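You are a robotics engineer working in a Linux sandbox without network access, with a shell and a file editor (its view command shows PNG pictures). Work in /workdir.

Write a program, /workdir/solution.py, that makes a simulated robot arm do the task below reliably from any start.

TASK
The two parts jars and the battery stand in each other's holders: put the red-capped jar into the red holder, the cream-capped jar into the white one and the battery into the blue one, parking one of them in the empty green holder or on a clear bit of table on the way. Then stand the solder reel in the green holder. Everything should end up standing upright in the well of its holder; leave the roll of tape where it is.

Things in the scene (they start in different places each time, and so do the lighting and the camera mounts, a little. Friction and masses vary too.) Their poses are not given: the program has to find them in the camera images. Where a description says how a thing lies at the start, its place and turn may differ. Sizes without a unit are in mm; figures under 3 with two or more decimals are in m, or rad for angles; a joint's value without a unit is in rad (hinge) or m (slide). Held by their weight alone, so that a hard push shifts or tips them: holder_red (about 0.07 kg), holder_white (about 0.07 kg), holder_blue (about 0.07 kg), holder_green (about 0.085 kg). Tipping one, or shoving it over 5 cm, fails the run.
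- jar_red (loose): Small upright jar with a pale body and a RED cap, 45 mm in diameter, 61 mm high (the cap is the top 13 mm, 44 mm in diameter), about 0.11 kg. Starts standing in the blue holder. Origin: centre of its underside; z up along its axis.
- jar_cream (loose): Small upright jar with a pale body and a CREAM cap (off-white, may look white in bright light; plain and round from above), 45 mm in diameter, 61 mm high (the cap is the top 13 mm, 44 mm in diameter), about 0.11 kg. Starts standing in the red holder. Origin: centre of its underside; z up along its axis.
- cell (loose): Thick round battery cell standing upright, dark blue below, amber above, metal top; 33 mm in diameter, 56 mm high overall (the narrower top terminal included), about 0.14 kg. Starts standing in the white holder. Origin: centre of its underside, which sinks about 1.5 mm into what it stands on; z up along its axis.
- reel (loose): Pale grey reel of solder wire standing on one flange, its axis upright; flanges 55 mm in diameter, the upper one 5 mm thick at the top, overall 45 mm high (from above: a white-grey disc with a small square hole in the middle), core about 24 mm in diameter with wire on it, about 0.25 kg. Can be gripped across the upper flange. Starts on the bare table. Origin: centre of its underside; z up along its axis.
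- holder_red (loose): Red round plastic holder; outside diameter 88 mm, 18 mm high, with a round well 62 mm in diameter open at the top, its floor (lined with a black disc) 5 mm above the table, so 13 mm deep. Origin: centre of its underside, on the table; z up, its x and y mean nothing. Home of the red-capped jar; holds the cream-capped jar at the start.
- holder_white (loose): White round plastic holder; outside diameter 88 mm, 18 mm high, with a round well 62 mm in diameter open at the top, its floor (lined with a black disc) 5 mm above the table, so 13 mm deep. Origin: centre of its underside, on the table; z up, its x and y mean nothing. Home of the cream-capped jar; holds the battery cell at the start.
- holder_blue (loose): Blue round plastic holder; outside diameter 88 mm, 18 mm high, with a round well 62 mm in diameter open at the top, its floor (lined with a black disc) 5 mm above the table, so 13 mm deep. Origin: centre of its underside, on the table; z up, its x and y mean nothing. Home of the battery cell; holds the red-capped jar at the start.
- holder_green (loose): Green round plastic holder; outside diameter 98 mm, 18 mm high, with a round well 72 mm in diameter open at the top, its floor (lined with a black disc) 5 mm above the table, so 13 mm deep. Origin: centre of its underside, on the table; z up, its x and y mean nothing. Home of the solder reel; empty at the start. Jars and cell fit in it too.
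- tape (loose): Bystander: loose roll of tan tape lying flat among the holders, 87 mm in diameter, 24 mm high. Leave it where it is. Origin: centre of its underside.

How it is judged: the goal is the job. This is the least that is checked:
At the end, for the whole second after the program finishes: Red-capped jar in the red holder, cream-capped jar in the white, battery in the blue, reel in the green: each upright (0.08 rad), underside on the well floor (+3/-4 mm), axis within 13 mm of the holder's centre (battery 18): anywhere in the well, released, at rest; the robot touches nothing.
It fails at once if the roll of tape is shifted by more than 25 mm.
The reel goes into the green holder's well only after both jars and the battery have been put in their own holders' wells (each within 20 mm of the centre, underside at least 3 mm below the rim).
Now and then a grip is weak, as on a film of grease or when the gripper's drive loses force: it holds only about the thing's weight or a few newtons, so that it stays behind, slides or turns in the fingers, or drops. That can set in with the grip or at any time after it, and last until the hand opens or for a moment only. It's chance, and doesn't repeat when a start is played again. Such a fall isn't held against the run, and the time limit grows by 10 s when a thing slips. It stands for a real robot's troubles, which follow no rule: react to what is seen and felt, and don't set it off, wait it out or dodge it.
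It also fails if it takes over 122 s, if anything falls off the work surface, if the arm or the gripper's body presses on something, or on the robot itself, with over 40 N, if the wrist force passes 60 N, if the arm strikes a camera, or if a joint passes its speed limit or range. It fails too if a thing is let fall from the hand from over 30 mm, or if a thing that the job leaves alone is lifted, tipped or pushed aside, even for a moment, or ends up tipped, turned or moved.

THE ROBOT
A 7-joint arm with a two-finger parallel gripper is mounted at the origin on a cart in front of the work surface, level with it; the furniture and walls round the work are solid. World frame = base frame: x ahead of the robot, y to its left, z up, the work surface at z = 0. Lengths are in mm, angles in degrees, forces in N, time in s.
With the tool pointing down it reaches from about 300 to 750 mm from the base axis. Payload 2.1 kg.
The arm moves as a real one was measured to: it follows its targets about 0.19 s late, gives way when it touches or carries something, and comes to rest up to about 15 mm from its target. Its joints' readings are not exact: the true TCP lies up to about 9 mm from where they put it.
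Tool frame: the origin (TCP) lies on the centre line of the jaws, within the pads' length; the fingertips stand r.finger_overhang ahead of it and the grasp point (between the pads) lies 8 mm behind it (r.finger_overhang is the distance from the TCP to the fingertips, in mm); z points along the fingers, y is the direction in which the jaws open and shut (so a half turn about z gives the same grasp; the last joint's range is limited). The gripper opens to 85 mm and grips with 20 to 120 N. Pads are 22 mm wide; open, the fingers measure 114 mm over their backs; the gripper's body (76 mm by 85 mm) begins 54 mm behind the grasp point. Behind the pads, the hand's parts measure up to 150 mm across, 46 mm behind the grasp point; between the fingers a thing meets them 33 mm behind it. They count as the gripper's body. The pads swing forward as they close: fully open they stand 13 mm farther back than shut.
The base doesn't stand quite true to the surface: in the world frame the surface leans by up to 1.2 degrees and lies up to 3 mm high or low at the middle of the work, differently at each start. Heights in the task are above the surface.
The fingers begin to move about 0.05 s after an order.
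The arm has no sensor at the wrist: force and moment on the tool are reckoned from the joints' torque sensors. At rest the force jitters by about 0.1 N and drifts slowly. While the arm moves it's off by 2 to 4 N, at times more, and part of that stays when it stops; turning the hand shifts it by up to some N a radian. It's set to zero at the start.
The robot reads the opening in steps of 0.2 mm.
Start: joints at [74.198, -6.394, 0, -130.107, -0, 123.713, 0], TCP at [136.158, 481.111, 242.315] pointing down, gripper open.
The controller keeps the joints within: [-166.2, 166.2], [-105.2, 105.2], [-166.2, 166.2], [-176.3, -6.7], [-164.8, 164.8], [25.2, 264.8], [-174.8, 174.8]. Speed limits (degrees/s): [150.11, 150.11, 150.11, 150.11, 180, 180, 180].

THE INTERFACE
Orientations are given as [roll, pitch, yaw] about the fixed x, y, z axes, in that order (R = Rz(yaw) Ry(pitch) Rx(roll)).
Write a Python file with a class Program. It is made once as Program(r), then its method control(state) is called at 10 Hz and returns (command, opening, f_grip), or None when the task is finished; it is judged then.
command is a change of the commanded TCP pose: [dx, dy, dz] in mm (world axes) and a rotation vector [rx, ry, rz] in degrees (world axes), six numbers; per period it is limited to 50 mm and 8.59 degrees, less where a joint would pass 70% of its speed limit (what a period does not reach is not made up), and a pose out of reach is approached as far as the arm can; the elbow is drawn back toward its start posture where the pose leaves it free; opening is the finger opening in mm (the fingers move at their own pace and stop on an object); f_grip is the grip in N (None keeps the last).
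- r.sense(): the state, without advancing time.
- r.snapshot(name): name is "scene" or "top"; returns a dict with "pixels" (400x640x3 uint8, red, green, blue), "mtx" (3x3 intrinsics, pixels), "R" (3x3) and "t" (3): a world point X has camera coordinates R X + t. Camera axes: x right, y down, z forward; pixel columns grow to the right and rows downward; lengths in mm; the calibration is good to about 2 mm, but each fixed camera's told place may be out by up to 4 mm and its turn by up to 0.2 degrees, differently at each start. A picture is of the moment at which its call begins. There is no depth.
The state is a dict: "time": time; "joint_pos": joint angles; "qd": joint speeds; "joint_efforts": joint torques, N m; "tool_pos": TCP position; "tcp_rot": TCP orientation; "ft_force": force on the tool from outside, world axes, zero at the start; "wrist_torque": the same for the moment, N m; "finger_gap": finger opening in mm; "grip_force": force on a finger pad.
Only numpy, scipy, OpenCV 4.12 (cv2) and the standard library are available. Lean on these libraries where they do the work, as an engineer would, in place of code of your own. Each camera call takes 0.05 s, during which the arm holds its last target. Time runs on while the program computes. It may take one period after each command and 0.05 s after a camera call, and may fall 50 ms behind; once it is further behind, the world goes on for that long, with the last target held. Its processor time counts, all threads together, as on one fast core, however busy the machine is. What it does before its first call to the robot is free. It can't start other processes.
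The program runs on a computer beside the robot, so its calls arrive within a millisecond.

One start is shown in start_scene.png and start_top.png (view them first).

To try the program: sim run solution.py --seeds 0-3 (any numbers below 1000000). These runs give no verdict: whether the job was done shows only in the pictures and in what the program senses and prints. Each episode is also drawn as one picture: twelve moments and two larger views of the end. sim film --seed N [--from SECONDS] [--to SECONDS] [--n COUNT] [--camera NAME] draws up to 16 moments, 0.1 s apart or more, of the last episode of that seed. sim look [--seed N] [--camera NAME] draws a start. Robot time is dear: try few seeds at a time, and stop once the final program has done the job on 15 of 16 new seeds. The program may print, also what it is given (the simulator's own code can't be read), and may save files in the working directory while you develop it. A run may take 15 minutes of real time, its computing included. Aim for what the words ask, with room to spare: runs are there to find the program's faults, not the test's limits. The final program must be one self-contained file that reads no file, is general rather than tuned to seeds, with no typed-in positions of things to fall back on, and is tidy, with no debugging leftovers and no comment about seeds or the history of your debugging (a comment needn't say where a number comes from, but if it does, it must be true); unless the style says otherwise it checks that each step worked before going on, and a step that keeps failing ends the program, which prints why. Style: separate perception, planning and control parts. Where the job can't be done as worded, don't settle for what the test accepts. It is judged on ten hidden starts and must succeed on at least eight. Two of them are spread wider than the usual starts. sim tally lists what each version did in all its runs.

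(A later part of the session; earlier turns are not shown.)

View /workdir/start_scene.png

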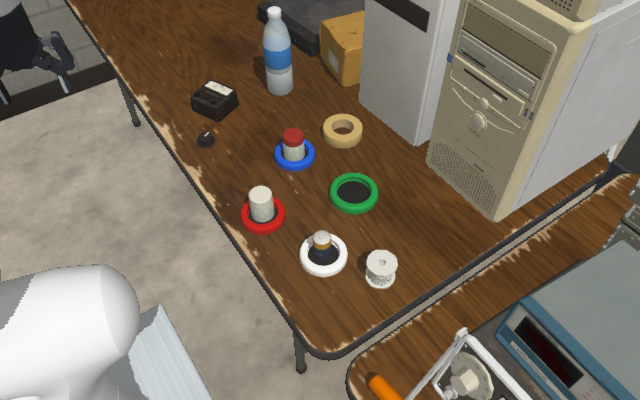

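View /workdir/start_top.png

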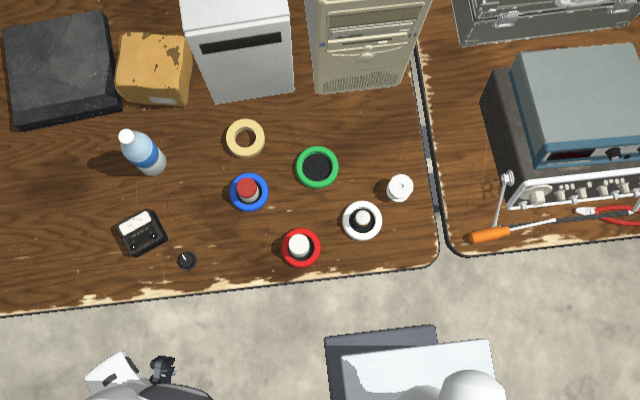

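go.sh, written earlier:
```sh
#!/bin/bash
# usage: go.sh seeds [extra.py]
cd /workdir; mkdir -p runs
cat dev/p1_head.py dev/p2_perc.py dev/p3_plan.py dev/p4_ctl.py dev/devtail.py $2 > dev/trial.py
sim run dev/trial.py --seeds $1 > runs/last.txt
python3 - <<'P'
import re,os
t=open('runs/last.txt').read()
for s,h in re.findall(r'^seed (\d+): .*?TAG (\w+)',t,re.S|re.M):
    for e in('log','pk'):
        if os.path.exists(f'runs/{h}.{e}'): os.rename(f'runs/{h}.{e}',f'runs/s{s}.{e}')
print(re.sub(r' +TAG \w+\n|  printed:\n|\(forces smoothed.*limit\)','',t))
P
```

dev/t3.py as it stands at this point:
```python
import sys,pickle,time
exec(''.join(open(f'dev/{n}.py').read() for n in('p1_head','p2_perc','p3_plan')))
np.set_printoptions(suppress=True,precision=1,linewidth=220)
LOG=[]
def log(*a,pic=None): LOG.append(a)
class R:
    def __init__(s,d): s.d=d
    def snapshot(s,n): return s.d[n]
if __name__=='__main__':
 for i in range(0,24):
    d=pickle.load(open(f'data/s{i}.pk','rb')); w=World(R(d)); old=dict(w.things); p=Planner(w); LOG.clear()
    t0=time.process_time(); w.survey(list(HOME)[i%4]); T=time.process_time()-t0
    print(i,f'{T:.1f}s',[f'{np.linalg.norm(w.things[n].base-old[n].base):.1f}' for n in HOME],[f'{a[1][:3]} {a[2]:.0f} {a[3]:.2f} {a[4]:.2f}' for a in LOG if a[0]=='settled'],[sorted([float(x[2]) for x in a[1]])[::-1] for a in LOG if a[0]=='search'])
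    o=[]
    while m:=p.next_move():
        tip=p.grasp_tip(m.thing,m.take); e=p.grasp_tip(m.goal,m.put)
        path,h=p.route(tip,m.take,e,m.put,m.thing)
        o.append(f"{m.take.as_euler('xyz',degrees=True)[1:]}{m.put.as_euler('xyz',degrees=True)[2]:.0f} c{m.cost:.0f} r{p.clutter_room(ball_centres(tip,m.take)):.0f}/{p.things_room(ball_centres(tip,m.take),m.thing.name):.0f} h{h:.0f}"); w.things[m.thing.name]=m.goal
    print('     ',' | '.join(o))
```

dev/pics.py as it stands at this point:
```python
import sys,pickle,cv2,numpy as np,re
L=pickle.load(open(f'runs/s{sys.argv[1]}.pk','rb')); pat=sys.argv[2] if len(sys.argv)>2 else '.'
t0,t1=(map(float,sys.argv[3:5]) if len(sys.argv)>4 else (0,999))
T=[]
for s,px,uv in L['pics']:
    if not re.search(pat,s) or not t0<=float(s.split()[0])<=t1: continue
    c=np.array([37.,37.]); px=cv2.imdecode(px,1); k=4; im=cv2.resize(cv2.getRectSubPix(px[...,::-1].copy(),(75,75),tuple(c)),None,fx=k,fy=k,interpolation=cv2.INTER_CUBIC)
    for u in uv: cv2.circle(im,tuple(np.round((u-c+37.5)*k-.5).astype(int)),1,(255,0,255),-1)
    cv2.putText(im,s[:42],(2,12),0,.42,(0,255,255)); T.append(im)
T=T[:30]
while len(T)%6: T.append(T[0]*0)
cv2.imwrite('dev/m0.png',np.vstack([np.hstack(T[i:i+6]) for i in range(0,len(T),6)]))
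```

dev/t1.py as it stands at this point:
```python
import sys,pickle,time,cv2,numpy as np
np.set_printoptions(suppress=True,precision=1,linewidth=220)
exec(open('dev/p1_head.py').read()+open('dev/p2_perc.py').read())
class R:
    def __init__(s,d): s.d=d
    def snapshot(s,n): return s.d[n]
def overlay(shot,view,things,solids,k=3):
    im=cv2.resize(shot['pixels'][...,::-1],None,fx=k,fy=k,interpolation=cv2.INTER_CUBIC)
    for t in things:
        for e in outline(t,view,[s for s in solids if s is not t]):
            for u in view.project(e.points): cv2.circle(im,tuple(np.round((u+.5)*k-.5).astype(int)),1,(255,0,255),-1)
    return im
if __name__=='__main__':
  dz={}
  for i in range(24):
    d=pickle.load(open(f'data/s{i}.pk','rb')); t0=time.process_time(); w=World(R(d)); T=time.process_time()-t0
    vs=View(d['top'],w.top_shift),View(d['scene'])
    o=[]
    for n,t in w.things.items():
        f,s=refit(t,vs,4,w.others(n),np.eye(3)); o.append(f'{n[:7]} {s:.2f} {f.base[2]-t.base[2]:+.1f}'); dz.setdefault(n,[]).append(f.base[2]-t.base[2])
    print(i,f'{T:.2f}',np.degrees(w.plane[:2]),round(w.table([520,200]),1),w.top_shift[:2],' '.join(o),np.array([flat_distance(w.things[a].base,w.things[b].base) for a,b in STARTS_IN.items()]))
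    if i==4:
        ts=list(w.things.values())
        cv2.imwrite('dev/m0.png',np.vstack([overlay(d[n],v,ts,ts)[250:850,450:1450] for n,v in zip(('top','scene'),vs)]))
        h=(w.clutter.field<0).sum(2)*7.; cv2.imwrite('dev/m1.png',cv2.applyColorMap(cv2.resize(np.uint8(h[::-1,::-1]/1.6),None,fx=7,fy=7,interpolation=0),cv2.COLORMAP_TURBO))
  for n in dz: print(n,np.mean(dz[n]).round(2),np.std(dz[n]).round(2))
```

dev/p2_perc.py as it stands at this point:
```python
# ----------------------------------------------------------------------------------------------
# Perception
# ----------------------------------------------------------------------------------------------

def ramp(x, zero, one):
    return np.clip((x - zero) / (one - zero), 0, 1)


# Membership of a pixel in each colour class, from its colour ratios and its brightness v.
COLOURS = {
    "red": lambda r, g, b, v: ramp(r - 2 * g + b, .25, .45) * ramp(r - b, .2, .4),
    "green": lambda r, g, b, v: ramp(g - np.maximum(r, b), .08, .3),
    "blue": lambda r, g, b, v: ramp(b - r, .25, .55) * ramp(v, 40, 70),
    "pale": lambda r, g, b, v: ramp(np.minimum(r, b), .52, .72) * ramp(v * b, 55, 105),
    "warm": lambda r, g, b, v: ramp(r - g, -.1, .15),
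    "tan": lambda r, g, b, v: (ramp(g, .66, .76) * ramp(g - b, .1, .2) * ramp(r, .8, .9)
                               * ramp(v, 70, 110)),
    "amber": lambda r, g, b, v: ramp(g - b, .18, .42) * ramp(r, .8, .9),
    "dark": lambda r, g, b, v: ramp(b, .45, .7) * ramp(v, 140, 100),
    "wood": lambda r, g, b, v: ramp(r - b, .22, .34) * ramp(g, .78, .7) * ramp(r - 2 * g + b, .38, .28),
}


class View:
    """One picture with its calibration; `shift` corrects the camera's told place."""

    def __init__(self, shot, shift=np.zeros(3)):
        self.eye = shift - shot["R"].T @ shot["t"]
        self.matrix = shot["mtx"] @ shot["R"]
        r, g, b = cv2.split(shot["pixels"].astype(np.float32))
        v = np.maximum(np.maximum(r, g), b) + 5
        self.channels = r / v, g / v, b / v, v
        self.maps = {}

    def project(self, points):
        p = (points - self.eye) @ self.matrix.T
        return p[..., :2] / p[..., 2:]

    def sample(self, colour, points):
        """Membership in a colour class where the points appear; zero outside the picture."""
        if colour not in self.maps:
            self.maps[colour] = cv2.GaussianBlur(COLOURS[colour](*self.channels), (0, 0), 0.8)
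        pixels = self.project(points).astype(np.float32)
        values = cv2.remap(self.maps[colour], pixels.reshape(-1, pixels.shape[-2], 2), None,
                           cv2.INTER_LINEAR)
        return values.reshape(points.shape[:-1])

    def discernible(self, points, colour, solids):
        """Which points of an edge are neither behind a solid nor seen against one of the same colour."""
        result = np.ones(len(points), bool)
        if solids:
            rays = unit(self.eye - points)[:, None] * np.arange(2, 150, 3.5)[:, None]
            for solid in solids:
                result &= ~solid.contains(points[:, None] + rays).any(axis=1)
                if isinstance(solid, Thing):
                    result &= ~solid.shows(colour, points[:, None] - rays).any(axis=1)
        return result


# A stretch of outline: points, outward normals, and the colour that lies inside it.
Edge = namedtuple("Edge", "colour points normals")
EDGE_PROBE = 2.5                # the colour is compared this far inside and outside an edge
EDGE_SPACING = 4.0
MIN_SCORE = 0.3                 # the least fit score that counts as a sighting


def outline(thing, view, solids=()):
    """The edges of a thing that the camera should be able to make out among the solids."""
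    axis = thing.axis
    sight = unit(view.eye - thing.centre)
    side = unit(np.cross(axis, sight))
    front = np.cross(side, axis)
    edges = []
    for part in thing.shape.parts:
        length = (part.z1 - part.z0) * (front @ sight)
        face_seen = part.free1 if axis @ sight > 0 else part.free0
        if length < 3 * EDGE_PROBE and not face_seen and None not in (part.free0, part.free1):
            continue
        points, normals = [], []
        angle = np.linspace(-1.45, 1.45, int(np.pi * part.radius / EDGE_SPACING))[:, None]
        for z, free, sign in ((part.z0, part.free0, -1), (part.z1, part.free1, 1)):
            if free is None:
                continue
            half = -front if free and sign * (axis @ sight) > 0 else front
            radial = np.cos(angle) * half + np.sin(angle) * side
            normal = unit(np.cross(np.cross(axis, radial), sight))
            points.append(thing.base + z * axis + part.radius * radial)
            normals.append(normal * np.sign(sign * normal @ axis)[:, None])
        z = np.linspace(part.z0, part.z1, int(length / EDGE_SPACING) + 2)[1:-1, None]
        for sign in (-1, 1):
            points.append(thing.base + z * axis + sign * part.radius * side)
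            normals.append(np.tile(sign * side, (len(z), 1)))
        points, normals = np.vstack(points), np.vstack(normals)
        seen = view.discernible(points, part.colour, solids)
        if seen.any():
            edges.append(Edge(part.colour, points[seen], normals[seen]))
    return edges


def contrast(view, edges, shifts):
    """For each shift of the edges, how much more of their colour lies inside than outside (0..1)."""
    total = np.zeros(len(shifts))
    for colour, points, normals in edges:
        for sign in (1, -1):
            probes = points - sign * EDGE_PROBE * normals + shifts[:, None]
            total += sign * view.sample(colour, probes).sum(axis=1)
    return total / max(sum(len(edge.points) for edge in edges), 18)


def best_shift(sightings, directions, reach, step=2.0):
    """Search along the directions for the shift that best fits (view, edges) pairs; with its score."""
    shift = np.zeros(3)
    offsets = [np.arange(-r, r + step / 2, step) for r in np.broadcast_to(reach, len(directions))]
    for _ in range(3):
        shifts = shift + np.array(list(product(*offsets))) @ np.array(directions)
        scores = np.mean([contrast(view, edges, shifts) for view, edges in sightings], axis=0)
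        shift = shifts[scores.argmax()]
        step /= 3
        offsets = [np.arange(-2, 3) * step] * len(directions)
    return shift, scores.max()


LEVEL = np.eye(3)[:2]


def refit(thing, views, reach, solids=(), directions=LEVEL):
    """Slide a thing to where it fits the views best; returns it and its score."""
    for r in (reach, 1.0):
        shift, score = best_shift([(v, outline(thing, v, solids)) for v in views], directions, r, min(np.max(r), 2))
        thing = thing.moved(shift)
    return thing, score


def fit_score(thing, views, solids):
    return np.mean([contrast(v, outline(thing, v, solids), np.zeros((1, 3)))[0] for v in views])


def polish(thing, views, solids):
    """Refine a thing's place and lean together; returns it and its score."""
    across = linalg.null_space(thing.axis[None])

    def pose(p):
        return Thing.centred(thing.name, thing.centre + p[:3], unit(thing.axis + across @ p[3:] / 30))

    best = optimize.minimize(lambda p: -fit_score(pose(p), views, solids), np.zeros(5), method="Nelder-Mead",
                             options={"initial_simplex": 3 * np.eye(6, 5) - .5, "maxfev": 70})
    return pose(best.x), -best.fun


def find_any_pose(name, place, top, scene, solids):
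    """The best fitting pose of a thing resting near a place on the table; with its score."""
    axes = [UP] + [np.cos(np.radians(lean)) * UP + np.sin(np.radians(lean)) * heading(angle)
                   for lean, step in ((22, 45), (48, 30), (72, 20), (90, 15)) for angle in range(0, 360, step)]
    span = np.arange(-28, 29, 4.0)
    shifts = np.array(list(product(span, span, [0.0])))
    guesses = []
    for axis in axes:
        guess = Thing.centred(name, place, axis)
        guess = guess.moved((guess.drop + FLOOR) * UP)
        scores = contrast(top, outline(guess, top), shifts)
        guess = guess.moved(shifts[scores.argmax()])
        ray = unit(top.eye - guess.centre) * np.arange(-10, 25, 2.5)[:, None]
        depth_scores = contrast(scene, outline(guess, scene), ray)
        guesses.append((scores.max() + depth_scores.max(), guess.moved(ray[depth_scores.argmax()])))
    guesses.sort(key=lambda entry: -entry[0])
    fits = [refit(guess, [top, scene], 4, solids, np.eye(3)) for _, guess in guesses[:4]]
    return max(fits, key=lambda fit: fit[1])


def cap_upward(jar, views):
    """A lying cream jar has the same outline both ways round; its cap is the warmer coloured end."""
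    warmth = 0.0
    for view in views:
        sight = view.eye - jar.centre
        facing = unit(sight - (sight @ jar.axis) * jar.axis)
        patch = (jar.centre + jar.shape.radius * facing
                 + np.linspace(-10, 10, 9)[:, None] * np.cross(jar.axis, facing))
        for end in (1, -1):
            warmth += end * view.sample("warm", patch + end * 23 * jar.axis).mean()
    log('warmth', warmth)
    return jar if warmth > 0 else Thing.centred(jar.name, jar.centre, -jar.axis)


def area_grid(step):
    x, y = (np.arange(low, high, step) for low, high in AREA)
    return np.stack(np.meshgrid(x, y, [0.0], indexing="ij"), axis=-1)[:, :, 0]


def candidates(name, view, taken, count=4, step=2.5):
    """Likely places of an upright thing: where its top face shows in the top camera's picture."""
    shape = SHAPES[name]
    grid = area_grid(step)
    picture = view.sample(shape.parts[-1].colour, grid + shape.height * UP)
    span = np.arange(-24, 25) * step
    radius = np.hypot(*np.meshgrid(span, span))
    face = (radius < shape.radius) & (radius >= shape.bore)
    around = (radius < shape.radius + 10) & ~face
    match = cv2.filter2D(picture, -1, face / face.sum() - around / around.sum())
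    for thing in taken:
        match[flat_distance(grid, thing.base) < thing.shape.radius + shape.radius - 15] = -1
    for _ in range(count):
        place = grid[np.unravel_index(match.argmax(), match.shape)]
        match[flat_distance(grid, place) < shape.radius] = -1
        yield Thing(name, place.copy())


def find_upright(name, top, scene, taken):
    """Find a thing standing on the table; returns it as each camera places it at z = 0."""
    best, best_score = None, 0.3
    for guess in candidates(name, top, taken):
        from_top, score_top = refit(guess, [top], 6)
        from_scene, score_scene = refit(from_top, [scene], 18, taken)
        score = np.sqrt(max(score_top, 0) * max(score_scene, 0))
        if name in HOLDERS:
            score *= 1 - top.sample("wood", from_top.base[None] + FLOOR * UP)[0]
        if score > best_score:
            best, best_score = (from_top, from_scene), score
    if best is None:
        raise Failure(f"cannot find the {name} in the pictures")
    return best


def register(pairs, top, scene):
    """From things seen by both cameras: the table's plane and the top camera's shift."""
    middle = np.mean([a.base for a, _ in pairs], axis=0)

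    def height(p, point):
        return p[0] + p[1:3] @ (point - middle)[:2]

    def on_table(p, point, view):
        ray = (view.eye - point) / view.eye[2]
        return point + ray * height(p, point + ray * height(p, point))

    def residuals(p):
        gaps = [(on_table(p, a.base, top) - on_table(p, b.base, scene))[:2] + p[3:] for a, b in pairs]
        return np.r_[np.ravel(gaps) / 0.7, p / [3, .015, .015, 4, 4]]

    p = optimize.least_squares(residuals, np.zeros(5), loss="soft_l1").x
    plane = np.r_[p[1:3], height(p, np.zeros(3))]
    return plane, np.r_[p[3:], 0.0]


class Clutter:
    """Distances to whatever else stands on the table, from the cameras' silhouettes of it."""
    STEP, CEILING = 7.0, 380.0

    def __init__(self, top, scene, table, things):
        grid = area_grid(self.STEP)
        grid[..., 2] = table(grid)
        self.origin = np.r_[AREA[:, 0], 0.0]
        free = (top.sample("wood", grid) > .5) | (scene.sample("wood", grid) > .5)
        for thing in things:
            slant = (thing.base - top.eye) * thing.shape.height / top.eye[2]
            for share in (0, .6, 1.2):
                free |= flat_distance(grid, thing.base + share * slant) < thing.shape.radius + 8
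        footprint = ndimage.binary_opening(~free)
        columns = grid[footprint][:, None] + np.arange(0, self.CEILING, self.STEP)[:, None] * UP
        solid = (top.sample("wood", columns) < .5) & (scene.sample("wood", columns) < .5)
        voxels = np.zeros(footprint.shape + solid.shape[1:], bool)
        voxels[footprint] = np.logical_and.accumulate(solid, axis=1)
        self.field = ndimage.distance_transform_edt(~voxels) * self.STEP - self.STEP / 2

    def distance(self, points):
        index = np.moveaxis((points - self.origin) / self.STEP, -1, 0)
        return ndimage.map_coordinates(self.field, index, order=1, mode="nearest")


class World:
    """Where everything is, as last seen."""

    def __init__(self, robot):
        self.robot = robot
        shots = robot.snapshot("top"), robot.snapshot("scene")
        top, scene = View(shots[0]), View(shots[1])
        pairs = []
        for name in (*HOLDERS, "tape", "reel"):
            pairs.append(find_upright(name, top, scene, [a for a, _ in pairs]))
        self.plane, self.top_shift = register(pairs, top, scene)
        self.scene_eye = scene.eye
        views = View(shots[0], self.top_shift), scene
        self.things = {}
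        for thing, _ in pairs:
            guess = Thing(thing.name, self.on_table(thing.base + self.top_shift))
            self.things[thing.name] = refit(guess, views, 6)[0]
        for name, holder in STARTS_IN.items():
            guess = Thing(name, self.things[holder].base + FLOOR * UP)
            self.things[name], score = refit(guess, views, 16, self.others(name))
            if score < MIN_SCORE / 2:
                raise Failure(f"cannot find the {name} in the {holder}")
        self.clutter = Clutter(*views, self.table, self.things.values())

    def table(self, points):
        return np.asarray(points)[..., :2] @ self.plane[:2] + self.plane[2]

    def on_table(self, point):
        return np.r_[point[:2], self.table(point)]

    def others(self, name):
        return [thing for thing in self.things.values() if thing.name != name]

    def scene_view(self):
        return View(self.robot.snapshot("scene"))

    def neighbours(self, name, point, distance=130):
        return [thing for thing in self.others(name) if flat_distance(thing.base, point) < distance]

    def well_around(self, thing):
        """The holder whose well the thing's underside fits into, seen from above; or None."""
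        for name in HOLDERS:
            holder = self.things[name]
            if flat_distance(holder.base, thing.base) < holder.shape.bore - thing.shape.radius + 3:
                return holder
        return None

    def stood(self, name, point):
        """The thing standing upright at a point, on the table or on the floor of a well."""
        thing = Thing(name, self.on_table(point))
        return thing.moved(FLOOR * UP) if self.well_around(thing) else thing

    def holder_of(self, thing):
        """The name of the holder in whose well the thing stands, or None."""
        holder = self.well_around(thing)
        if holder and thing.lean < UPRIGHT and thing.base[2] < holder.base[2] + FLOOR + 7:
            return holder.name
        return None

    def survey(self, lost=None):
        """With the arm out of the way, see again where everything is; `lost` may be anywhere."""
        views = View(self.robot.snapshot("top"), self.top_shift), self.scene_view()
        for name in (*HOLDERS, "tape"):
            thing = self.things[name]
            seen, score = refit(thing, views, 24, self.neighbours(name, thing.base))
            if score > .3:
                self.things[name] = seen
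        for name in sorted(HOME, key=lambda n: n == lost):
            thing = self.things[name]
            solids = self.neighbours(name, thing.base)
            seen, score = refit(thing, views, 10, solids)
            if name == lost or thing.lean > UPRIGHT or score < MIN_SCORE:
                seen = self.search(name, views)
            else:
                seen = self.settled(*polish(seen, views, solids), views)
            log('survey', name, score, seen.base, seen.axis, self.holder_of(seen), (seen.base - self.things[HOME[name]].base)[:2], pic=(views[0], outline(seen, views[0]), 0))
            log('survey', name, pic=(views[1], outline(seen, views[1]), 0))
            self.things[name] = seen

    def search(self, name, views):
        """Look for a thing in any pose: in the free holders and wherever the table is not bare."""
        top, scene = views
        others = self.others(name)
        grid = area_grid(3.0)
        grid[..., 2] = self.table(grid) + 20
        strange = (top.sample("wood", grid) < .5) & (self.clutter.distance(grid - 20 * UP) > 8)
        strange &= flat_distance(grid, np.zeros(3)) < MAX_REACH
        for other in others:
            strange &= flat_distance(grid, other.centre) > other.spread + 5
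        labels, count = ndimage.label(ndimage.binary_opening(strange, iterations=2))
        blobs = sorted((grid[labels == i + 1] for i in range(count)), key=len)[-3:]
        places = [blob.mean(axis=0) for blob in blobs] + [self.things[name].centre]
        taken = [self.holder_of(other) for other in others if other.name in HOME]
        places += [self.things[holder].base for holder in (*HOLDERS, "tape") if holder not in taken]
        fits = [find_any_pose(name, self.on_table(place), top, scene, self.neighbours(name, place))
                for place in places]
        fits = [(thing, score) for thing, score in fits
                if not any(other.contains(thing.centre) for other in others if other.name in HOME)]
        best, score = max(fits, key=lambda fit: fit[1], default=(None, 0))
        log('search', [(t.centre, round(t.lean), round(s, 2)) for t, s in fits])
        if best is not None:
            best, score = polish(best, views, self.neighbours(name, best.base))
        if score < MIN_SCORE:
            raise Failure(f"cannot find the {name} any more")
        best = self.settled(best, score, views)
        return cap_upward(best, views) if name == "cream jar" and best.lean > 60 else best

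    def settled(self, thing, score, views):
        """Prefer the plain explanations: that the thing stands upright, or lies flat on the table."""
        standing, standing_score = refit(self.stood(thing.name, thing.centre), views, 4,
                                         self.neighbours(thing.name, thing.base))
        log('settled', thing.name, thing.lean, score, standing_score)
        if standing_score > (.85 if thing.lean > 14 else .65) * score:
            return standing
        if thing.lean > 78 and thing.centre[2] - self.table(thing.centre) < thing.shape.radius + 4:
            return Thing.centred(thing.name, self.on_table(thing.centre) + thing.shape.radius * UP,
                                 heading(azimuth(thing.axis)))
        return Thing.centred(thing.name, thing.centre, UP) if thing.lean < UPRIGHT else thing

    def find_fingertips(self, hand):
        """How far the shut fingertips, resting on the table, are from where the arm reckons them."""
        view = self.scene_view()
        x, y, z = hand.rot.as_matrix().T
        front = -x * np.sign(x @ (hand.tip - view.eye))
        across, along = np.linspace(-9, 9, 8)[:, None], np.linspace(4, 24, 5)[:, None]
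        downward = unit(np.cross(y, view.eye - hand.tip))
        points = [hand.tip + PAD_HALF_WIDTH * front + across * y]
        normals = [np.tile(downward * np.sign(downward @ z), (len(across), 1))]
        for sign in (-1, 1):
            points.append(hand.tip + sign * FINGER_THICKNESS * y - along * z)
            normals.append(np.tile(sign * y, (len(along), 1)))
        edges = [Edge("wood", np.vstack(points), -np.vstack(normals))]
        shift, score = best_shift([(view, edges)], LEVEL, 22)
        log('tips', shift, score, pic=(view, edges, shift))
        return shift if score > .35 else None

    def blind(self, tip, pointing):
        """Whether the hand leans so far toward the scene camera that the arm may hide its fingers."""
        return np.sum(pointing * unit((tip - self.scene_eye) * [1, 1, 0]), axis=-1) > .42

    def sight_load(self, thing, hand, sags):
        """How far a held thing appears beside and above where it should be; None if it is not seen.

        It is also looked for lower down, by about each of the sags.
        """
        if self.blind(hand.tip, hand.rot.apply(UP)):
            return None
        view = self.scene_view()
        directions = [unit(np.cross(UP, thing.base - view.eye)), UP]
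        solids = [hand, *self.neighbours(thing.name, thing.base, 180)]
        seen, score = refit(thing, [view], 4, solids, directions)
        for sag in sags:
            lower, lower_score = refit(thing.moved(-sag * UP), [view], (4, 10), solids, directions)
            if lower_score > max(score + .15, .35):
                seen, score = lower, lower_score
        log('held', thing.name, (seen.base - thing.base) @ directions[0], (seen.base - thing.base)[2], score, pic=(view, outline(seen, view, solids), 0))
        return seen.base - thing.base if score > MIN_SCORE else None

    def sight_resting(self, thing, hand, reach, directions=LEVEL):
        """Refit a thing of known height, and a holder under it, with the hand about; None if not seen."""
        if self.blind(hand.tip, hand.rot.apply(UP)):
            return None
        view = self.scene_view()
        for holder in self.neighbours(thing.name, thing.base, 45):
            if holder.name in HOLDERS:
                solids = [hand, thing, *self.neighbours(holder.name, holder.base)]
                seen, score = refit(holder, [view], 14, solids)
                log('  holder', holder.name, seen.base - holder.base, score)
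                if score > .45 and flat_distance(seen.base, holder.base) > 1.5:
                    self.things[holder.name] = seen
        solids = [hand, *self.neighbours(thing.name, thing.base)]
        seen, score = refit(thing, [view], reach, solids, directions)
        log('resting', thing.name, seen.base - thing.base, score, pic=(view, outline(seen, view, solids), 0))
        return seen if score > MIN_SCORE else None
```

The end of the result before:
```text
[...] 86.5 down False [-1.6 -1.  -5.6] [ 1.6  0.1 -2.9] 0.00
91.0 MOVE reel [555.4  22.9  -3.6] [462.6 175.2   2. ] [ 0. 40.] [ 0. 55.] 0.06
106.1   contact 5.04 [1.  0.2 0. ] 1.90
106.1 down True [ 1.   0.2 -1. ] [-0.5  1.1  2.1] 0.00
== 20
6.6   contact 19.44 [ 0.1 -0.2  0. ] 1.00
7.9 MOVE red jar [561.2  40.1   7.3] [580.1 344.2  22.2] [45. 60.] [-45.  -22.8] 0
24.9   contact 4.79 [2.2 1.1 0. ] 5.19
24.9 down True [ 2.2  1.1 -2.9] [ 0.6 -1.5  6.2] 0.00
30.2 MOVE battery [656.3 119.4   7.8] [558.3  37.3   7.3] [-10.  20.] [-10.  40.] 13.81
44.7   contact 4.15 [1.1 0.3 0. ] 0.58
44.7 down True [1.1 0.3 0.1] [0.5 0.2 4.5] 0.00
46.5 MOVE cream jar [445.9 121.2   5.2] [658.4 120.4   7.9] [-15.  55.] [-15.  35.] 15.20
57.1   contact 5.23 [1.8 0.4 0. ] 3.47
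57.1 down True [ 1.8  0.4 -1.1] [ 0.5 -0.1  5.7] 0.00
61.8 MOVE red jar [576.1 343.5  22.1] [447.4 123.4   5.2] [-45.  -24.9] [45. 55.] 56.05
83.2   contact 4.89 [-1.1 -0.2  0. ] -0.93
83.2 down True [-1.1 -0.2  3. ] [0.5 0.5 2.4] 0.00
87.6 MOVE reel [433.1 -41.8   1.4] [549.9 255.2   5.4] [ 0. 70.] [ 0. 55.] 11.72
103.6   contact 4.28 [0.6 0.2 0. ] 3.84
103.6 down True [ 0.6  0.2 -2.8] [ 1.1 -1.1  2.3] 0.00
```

```bash
cd /workdir; ls -t runs/lost_cre*; cat > dev/t5.py <<'E'
exec(open('dev/t3.py').read().split("if __name__")[0])
import glob,os
T=[]
for f in sorted(glob.glob('runs/lost_cre*'),key=os.path.getmtime)[-4:]:
    d,th,lost,pl,ts=pickle.load(open(f,'rb'))
    w=World(R(pickle.load(open('data/s18.pk','rb')))); w.robot=R(d); w.things={k:Thing(k,*v) for k,v in th.items()}
    w.survey(lost); t=w.things[lost]; print(f,t,[a for a in LOG if a[0]=='warmth']); LOG.clear(); col=[]
    for n,v in(('top',View(d['top'],w.top_shift)),('scene',View(d['scene']))):
        c=np.round(v.project(t.centre)); k=6
        im=cv2.resize(cv2.getRectSubPix(d[n]['pixels'][...,::-1].copy(),(60,60),tuple(c)),None,fx=k,fy=k,interpolation=0)
        for e in outline(t,v):
            for u in v.project(e.points): cv2.circle(im,tuple(np.round((u-c+30)*k-.5).astype(int)),1,(255,0,255),-1)
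        col.append(im)
        sight=v.eye-t.centre; fa=unit(sight-(sight@t.axis)*t.axis)
        P=t.centre+22*fa+np.arange(-26,27,4)[:,None]*t.axis; u=np.round(v.project(P)).astype(int); print(d[n]['pixels'][u[:,1],u[:,0]].T)
    T.append(np.vstack(col))
cv2.imwrite('dev/m0.png',np.hstack(T))
E
python3 dev/t5.py; awk '$1>27 && $1<34' runs/s18.log | grep -v settled
```

View /workdir/dev/m0.png

```text
runs/lost_cre_11806_114.pk
runs/lost_cre_11806_94.pk
runs/lost_cre_11806_38.pk
runs/lost_cre_11806_20.pk
runs/lost_cre_11806_19.pk
runs/lost_cre_12849_19.pk
runs/lost_cre_12333_34.pk
runs/lost_cre_13323_27.pk
runs/lost_cre_11806_20.pk Thing(name='cream jar', base=array([634.6,  26.2,   5.1]), axis=array([0., 0., 1.])) []
[[105 105 134 134 138 142 148 158 158 156 156 152 152 195]
 [104 104 133 133 137 143 149 158 158 155 155 147 147 187]
 [ 91  91 117 117 119 123 129 137 137 137 137 128 128 161]]
[[123 125 127 130 137 140 141 148 151 153 150 149 147 154]
 [114 117 117 121 127 129 131 137 140 141 138 132 131 138]
 [ 97  99 100 104 108 109 111 119 119 122 117 112 111 117]]
runs/lost_cre_11806_38.pk Thing(name='cream jar', base=array([532.3,   5. ,  21.8]), axis=array([ 0.8,  0.6, -0. ])) [('warmth', np.float32(-0.10735947))]
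[[248 241 238 242 242 236 241 236 236 241 252 254 254 235]
 [246 239 236 240 241 234 239 234 232 239 249 252 252 224]
 [230 219 214 221 224 212 222 211 209 220 235 242 241 197]]
[[233 230 230 234 233 233 232 231 230 224 249 249 249 230]
 [224 220 220 225 224 224 223 222 222 215 239 239 238 212]
 [192 186 186 195 194 193 192 190 190 182 216 216 214 177]]
runs/lost_cre_11806_94.pk Thing(name='cream jar', base=array([559.7, 154.1,  23.6]), axis=array([ 0.5,  0.9, -0. ])) [('warmth', np.float32(-0.12534297))]
[[246 245 245 243 244 238 243 239 239 242 241 254 254 253]
 [245 243 243 242 243 236 242 236 236 241 239 253 253 252]
 [227 226 225 221 224 215 225 214 213 222 220 244 245 241]]
[[234 235 235 234 235 237 232 232 232 229 220 248 249 245]
 [225 226 227 224 226 229 224 224 224 220 199 238 239 231]
 [195 197 196 194 196 200 192 192 192 187 169 214 214 201]]
runs/lost_cre_11806_114.pk Thing(name='cream jar', base=array([562.2, 157.7,  23.6]), axis=array([0.5, 0.8, 0. ])) [('warmth', np.float32(0.057326436))]
[[245 245 245 243 244 242 242 240 237 240 243 254 254 254]
 [243 243 243 241 244 240 239 238 235 238 242 253 253 252]
 [225 225 226 222 227 220 220 218 213 219 223 245 243 242]]
[[233 234 236 236 234 236 233 233 231 232 207 247 249 249]
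 [224 225 227 227 226 227 225 224 224 224 190 236 239 239]
 [193 195 196 196 195 197 195 194 192 192 161 210 214 215]]
27.1 gap 43.47 61.36
27.1 held at [-33.1  -0.2   1.3] planned [-32.4   0.    1.6]
27.1    g 43.47 61.36 [0.8 1.5 1.4] 0.00
27.1 height 90.00
27.2    g 43.47 61.37 [0.5 1.3 1. ] 0.00
27.3    g 43.47 61.36 [0.6 0.9 0.8] 0.00
27.4    g 43.47 61.31 [ 1.3  1.  -0.5] 0.00
27.5    g 43.47 61.30 [ 1.4  0.9 -1.3] 0.00
27.6    g 43.47 61.30 [ 1.5  0.8 -1.5] 0.00
27.7    g 43.47 61.29 [0.5 0.6 0.1] 0.00
27.8    g 43.47 61.29 [0.5 0.7 0.5] 0.00
27.9    g 43.47 61.27 [ 1.3  1.3 -0.5] 0.00
28.0    g 43.47 61.25 [ 0.5  0.3 -0.3] 0.00
28.1    g 43.47 61.24 [1.1 1.2 0.4] 0.00
28.2    g 43.47 61.23 [ 1.6 -0.3  0.4] 0.00
28.3    g 43.47 61.23 [1.4 1.1 0.9] 0.00
28.4    g 43.47 61.23 [ 1.2  1.  -1.2] 0.00
28.5    g 43.47 61.23 [ 1.9  0.8 -0.6] 0.00
28.6    g 43.47 61.24 [ 0.8  0.3 -0.1] 0.00
28.7    g 43.47 61.23 [ 1.4  0.6 -0.7] 0.00
28.8    g 43.47 61.23 [ 0.5  1.9 -0.9] 0.00
28.9    g 43.47 61.22 [ 1.8  0.8 -1.4] 0.00
29.0    g 43.47 61.21 [ 1.9  1.  -0.1] 0.00
29.1    g 43.47 61.21 [ 2.3  0.3 -0.3] 0.00
29.2    g 43.47 61.20 [1.6 0.8 0. ] 0.00
29.3    g 43.47 61.20 [2.5 1.2 0.1] 0.00
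29.4    g 43.47 61.19 [ 1.5  0.2 -1.2] 0.00
29.5    g 43.47 61.19 [ 1.   1.3 -0.7] 0.00
29.6    g 43.47 61.19 [ 1.7  0.3 -0.9] 0.00
29.6 held cream jar -2.78 -7.67 0.84
29.6 SLIP the cream jar slides in the fingers
29.6 refuge [528.  -20.   -1.4] [ -2.7  11.  -77. ]
30.6 held cream jar -0.33 -3.33 0.88
33.3   contact 5.00 [1.7 0.3 0. ] 2.52
33.3 down True [1.7 0.3 5.5] [-0.8  0.5  5. ] 0.00
```

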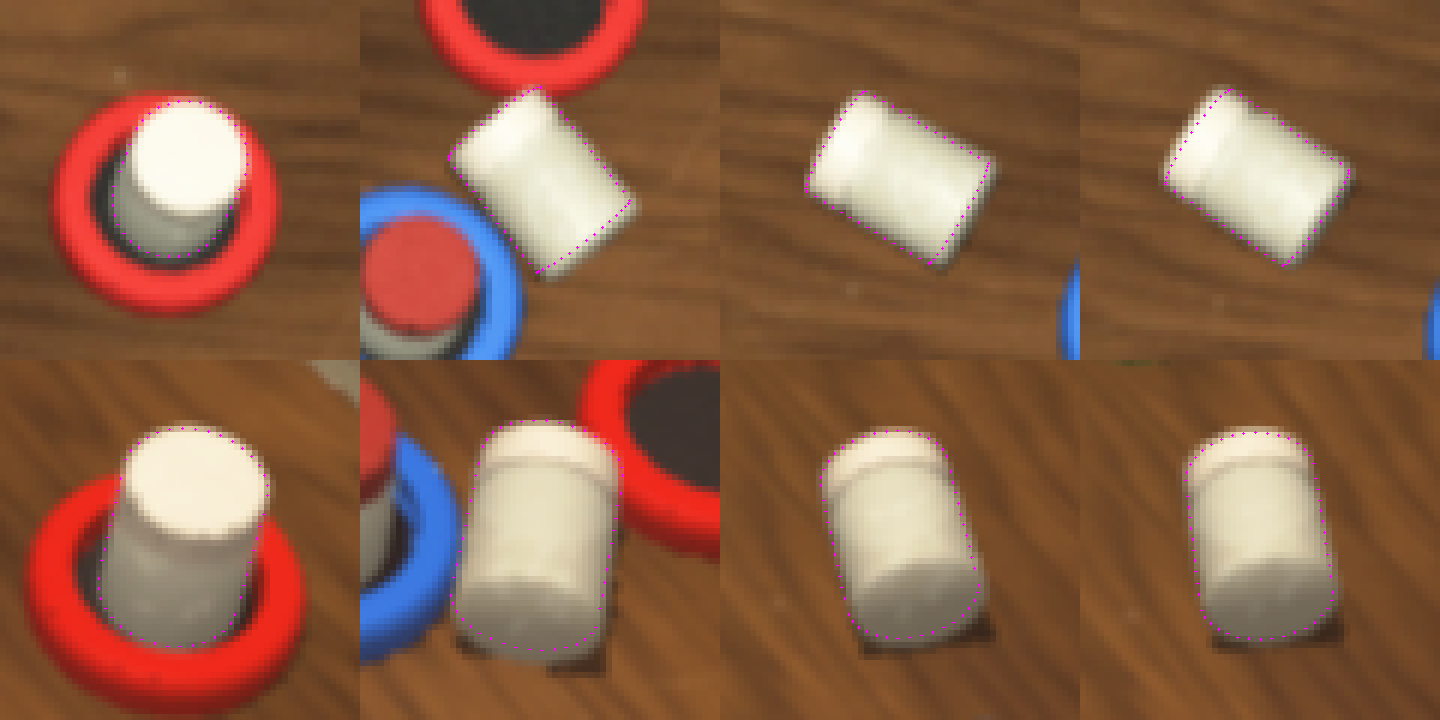

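```bash
cd /workdir; python3 - <<'E'
s=open('dev/p2_perc.py').read()
s=s.replace('''    "warm": lambda r, g, b, v: ramp(r - g, -.1, .15),
''','''    "light": lambda r, g, b, v: v * b / 255,
''')
s=s.replace("its cap is the warmer coloured end","its cap is the lighter end").replace('view.sample("warm", patch + end * 23 * jar.axis)','view.sample("light", patch + (end * 20 + 1) * jar.axis)').replace("warmth","lighter").replace("thing.lean > 78","thing.lean > 65")
open('dev/p2_perc.py','w').write(s)
E
sed -i 's/warmth/lighter/' dev/t5.py; python3 dev/t5.py | grep runs
cat > dev/drop.py <<'E'
CARRY_HEIGHT = 26.0; CARRY_MARGIN = 8.0
_carry = _P.carry
def _c(self, load, move):
    if not hasattr(self, 'rng'): self.rng = np.random.default_rng(int(self.world.scene_eye[0] * 1000)); self.drops = 0
    do = self.drops < 2 and self.rng.random() < .6 and load.upright
    frac = self.rng.uniform(.15, .85); D = flat_distance(move.thing.base, move.goal.base)
    for _ in _carry(self, load, move):
        t = load.thing
        if do and flat_distance(t.base, move.thing.base) > frac * D and t.base[2] - self.world.table(t.base) < 28:
            do = False; self.drops += 1; self.pulse = 2; self.gap0 = self.arm.hand.gap
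            print('DROP', t.name, round(self.arm.state['time'], 1), t.base); log('DROP')
        yield
_P.carry = _c
_ctl = _P.control
def _control(self, st):
    out = _ctl(self, st)
    if out and getattr(self, 'pulse', 0):
        self.pulse -= 1; return out[0], self.gap0 + 3, out[2]
    return out
_P.control = _control
E
dev/go.sh 21-24 dev/drop.py; for s in 21 22 23 24; do echo == $s; grep -E 'MOVE|down|DROP|refuge|lighter|MISH|SLIP' runs/s$s.log | head -34; done
```

```text
runs/lost_cre_11806_20.pk Thing(name='cream jar', base=array([634.6,  26.2,   5.1]), axis=array([0., 0., 1.])) []
runs/lost_cre_11806_38.pk Thing(name='cream jar', base=array([532.3,   5. ,  21.8]), axis=array([ 0.8,  0.6, -0. ])) [('lighter', np.float32(-0.1704166))]
runs/lost_cre_11806_94.pk Thing(name='cream jar', base=array([559.7, 154.1,  23.6]), axis=array([ 0.5,  0.9, -0. ])) [('lighter', np.float32(-0.14140505))]
runs/lost_cre_11806_114.pk Thing(name='cream jar', base=array([562.2, 157.7,  23.6]), axis=array([0.5, 0.8, 0. ])) [('lighter', np.float32(0.13303852))]
seed 21: stopped at 122.01 s: out of time (122.01 s, 8.11 s of it while the program computed)
  peaks : {'wrist_N': 26.6, 'joint_speed': 0.44}
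    DROP battery 15.4 [506.7  36.3  28.6]
    15.5 s: the grip on the battery is slack; putting it down.
    DROP cream jar 25.7 [578.5 367.1  27.5]
    25.9 s: the grip on the cream jar is slack; putting it down.
    26.5 s: the cream jar fell out of the fingers; looking again.
    37.9 s: the fingers did not close on the cream jar; looking again.
    84.2 s: the hand ran into something; looking again.
seed 22: ran (102.6 s, 2.35 s of it while the program computed)
  peaks : {'wrist_N': 8.98, 'joint_speed': 0.35}
    25.8 s: the grip on the cream jar is slack; putting it down.
    47.2 s: the grip on the red jar is slack; putting it down.
    DROP battery 69.3 [488.5 182.2  26.1]
    69.5 s: the grip on the battery is slack; putting it down.
    69.8 s: the battery fell out of the fingers; looking again.
    DROP reel 93.4 [604.4  40.3  25.6]
    93.5 s: the grip on the reel is slack; putting it down.
    Done: everything stands in its holder.
seed 23: ran (121.63 s, 10.88 s of it while the program computed)
  peaks : {'wrist_N': 10.98, 'joint_speed': 0.68}
    DROP battery 14.4 [442.7 359.4  26.4]
    14.6 s: the grip on the battery is slack; putting it down.
    14.9 s: the battery fell out of the fingers; looking again.
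    DROP red jar 40.1 [517.2  97.5  28.9]
    40.2 s: the grip on the red jar is slack; putting it down.
    47.5 s: the red jar does not go into the well; looking again.
    Done: everything stands in its holder.
seed 24: ran (79.98 s, 0.83 s of it while the program computed)
  peaks : {'wrist_N': 10.67, 'joint_speed': 0.34}
    DROP battery 12.7 [518.7 104.3  25. ]
    12.9 s: the grip on the battery is slack; putting it down.
    DROP cream jar 23.4 [425.8 199.6  23.5]
    23.5 s: the grip on the cream jar is slack; putting it down.
    47.4 s: the grip on the battery is slack; putting it down.
    Done: everything stands in its holder.
seed 21 drawn, picture: /workdir/pics/film_53_21.png
seed 22 drawn, picture: /workdir/pics/film_53_22.png
seed 23 drawn, picture: /workdir/pics/film_53_23.png
seed 24 drawn, picture: /workdir/pics/film_53_24.png
4 run

== 21
6.3 MOVE battery [588.2 402.5   6. ] [505.7  30.9   6.6] [ 0. 60.] [ 0. 45.] 0.05
15.4 DROP
15.5 SLIP the grip on the battery is slack
15.5 refuge [505.7  30.9   6.6] [ -4.1   3.2 -15.8]
16.6 down True [ 4.5 -1.2  5.5] [ 2.7 -1.3  6.9] 0.00
18.2 MOVE cream jar [564.1 283.1   6.2] [589.1 399.2   6. ] [ 0. 55.] [ 0. 60.] 0.04
25.7 DROP
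25.9 SLIP the grip on the cream jar is slack
25.9 refuge [589.1 399.2   6. ] [  1.9   1.9 -20. ]
26.5 MISHAP the cream jar fell out of the fingers
30.1 MOVE cream jar [602.5 430.9  38.4] [590.3 403.    6. ] [-10.   58.3] [ 37. 150.] 50.41
37.9 MISHAP the fingers did not close on the cream jar
41.6 lighter 0.05
41.6 MOVE cream jar [617.5 443.5  40.7] [593.1 406.    5.9] [-35.   57.9] [ 53.7 -70. ] 166.15
62.1 down True [-1.4 -0.8  5.8] [-0.6 -0.   4.4] 0.00
68.9 lighter 0.32
68.9 MOVE cream jar [552.8 375.3  42. ] [432.8 217.6  25.5] [ 0.  41.5] [18. 60.] 12.16
84.2 MISHAP the hand ran into something
89.1 MOVE red jar [525.1 155.8   6.6] [559.8 283.5   6.2] [ 0. 50.] [ 0. 55.] 0.01
101.8 down True [ 1.8  1.2 -1.7] [ 0.  -0.5  4.9] 0.00
103.6 MOVE cream jar [454.4 251.3   2.9] [592.4 406.    6. ] [ 0. 60.] [ 0. 60.] 0.06
114.0 down True [ 1.4  0.3 -2.1] [-0.6 -0.7  4.7] 0.00
115.8 MOVE battery [510.9  34.5   6.6] [523.2 154.7   6.6] [ 0. 45.] [ 0. 50.] 0.03
== 22
7.7 MOVE battery [409.3 179.7   4.5] [570.2  -4.4   4.1] [ 0. 60.] [ 0. 35.] 0.02
18.0 down True [0.7 0.3 1.5] [-2.3  1.2  4.8] 0.00
19.7 MOVE cream jar [422.1  20.9   5.5] [409.4 177.4   4.5] [ 0. 45.] [ 0. 60.] 0.07
25.8 SLIP the grip on the cream jar is slack
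25.8 refuge [424.7  18.2   5.5] [-33.7 -22.6 -22.9]
29.0 down True [ 1.   0.4 -4. ] [-1.5  0.6  3.8] 0.00
30.7 MOVE cream jar [425.5  18.    5.5] [409.4 177.4   4.5] [ 0. 45.] [ 0. 60.] 0.04
40.2 down True [ 1.5  0.4 -1.5] [-2.  -0.4  5.6] 0.00
42.0 MOVE red jar [551.5 361.7   1.7] [424.5  20.2   5.5] [ 0. 55.] [ 0. 45.] 0.08
47.2 SLIP the grip on the red jar is slack
47.2 refuge [551.5 361.7   1.7] [ 2.4  0.9 -3.1]
48.3 down False [-1.6 -1.5 -7. ] [-1.2  0.4  2.6] 0.00
50.5 MOVE red jar [551.7 362.3   1.7] [424.5  20.2   5.5] [ 0. 55.] [ 0. 45.] 0.08
60.3 down True [ 0.8 -0.3  0.6] [-1.3  0.6  3.8] 0.00
62.1 MOVE battery [572.3  -3.3   4.1] [550.4 364.2   1.7] [ 0. 35.] [ 0. 55.] 0.06
69.3 DROP
69.5 SLIP the grip on the battery is slack
69.5 refuge [480.  260.   -1.8] [  0.2  -2.4 -18.3]
69.8 MISHAP the battery fell out of the fingers
72.9 MOVE battery [471.4 238.   -1.6] [551.1 364.1   1.7] [ 0. 55.] [ 0. 55.] 0.09
84.3 down True [0.9 0.6 0.4] [-2.  -0.8  5.5] 0.00
86.0 MOVE reel [558.3 229.6  -2.5] [570.3  -4.4   4.1] [ 0. 50.] [ 0. 35.] 0.01
93.4 DROP
93.5 SLIP the grip on the reel is slack
93.5 refuge [570.3  -4.4   4.1] [ -9.8  -8.  -22.9]
96.1 down True [0.9 0.6 4.5] [-1.2  0.6  1.2] 0.00
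== 23
7.7 MOVE battery [405.6 259.8   4.6] [467.3 411.6   4.4] [ 0. 65.] [ 0. 65.] 0.01
14.4 DROP
14.6 SLIP the grip on the battery is slack
14.6 refuge [467.3 411.6   4.4] [  6.   10.7 -18.6]
14.9 MISHAP the battery fell out of the fingers
18.2 MOVE cream jar [575.3  97.1   7.9] [405.9 256.4   4.6] [ 0. 45.] [ 0. 65.] 0.03
31.9 down True [ 1.4  0.4 -2.4] [-1.5 -1.2  4.3] 0.00
33.7 MOVE red jar [412.9  94.3   5.8] [574.4  99.7   7.9] [ 0. 55.] [ 0. 45.] 0.02
40.1 DROP
40.2 SLIP the grip on the red jar is slack
40.2 refuge [574.4  99.7   7.9] [ 12.7  -0.1 -21.1]
41.9 down True [-1.1 -0.1  8.8] [-0.3 -0.5  3. ] 0.00
45.3 down True [ 0.1 -0.2  9.7] [-1.9 -1.5  4.2] 0.00
47.5 down True [-4.5 -1.  13. ] [-0.3 -0.1  6.5] 0.00
47.5 MISHAP the red jar does not go into the well
53.4 MOVE battery [458.  394.7  20.9] [490.4 172.4  17.8] [15.  64.2] [13.8 60. ] 110.94
73.6 down True [0.  0.1 0.4] [-1.5 -1.4  2.6] 0.00
77.7 MOVE battery [491.4 173.4  17.8] [411.2  93.3   5.7] [45. 60.] [-45.  80.] 54.04
96.6 down True [ 0.3  0.1 -4.2] [-2.9 -1.1  7.7] 0.00
101.6 MOVE reel [631.1 294.2   2.4] [468.2 416.2   4.4] [ 0. 60.] [ 0. 75.] 3.21
115.4 down True [ 0.8 -0.1 -0.2] [-0.7 -0.6  2.6] 0.00
== 24
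6.3 MOVE battery [388.8 242.6   3.9] [549.9  80.1   2.8] [ 0. 65.] [ 0. 45.] 0.02
12.7 DROP
12.9 SLIP the grip on the battery is slack
12.9 refuge [549.9  80.1   2.8] [  2.6  -2.5 -20.6]
14.2 down True [-0.6  0.6  4. ] [-1.   0.6  2.9] 0.00
15.8 MOVE cream jar [419.5 -11.7   1. ] [393.2 242.4   3.9] [ 0. 45.] [ 0. 65.] 0.04
23.4 DROP
23.5 SLIP the grip on the cream jar is slack
23.5 refuge [393.2 242.4   3.9] [ -6.2   6.7 -17.3]
25.5 down True [-3.8 -3.4  5.8] [-1.4  0.7  3.3] 0.00
27.1 MOVE red jar [556.8 305.6   5.5] [418.6  -9.2   1. ] [ 0. 55.] [ 0. 45.] 0.05
39.9 down True [ 1.3 -0.1 -1.1] [-2.   0.6  5.4] 0.00
41.7 MOVE battery [550.1  86.3   2.8] [560.7 304.    5.5] [ 0. 45.] [ 0. 55.] 0.01
47.4 SLIP the grip on the battery is slack
47.4 refuge [550.4  85.9   2.8] [  2.8   0.4 -21.7]
49.7 down False [ 0.5  0.4 -7.2] [-1.6  1.   1.4] 0.00
51.9 MOVE battery [550.6  85.4   2.8] [560.7 304.    5.5] [ 0. 45.] [ 0. 55.] 0.01
61.7 down True [ 0.8  0.  -0.2] [-2.3 -0.   4.6] 0.00
63.5 MOVE reel [517.2 201.8  -0.9] [549.9  80.1   2.8] [ 0. 55.] [ 0. 45.] 0.04
73.7 down True [0.6 0.7 1.7] [-2.2  0.1  4.6] 0.00
```

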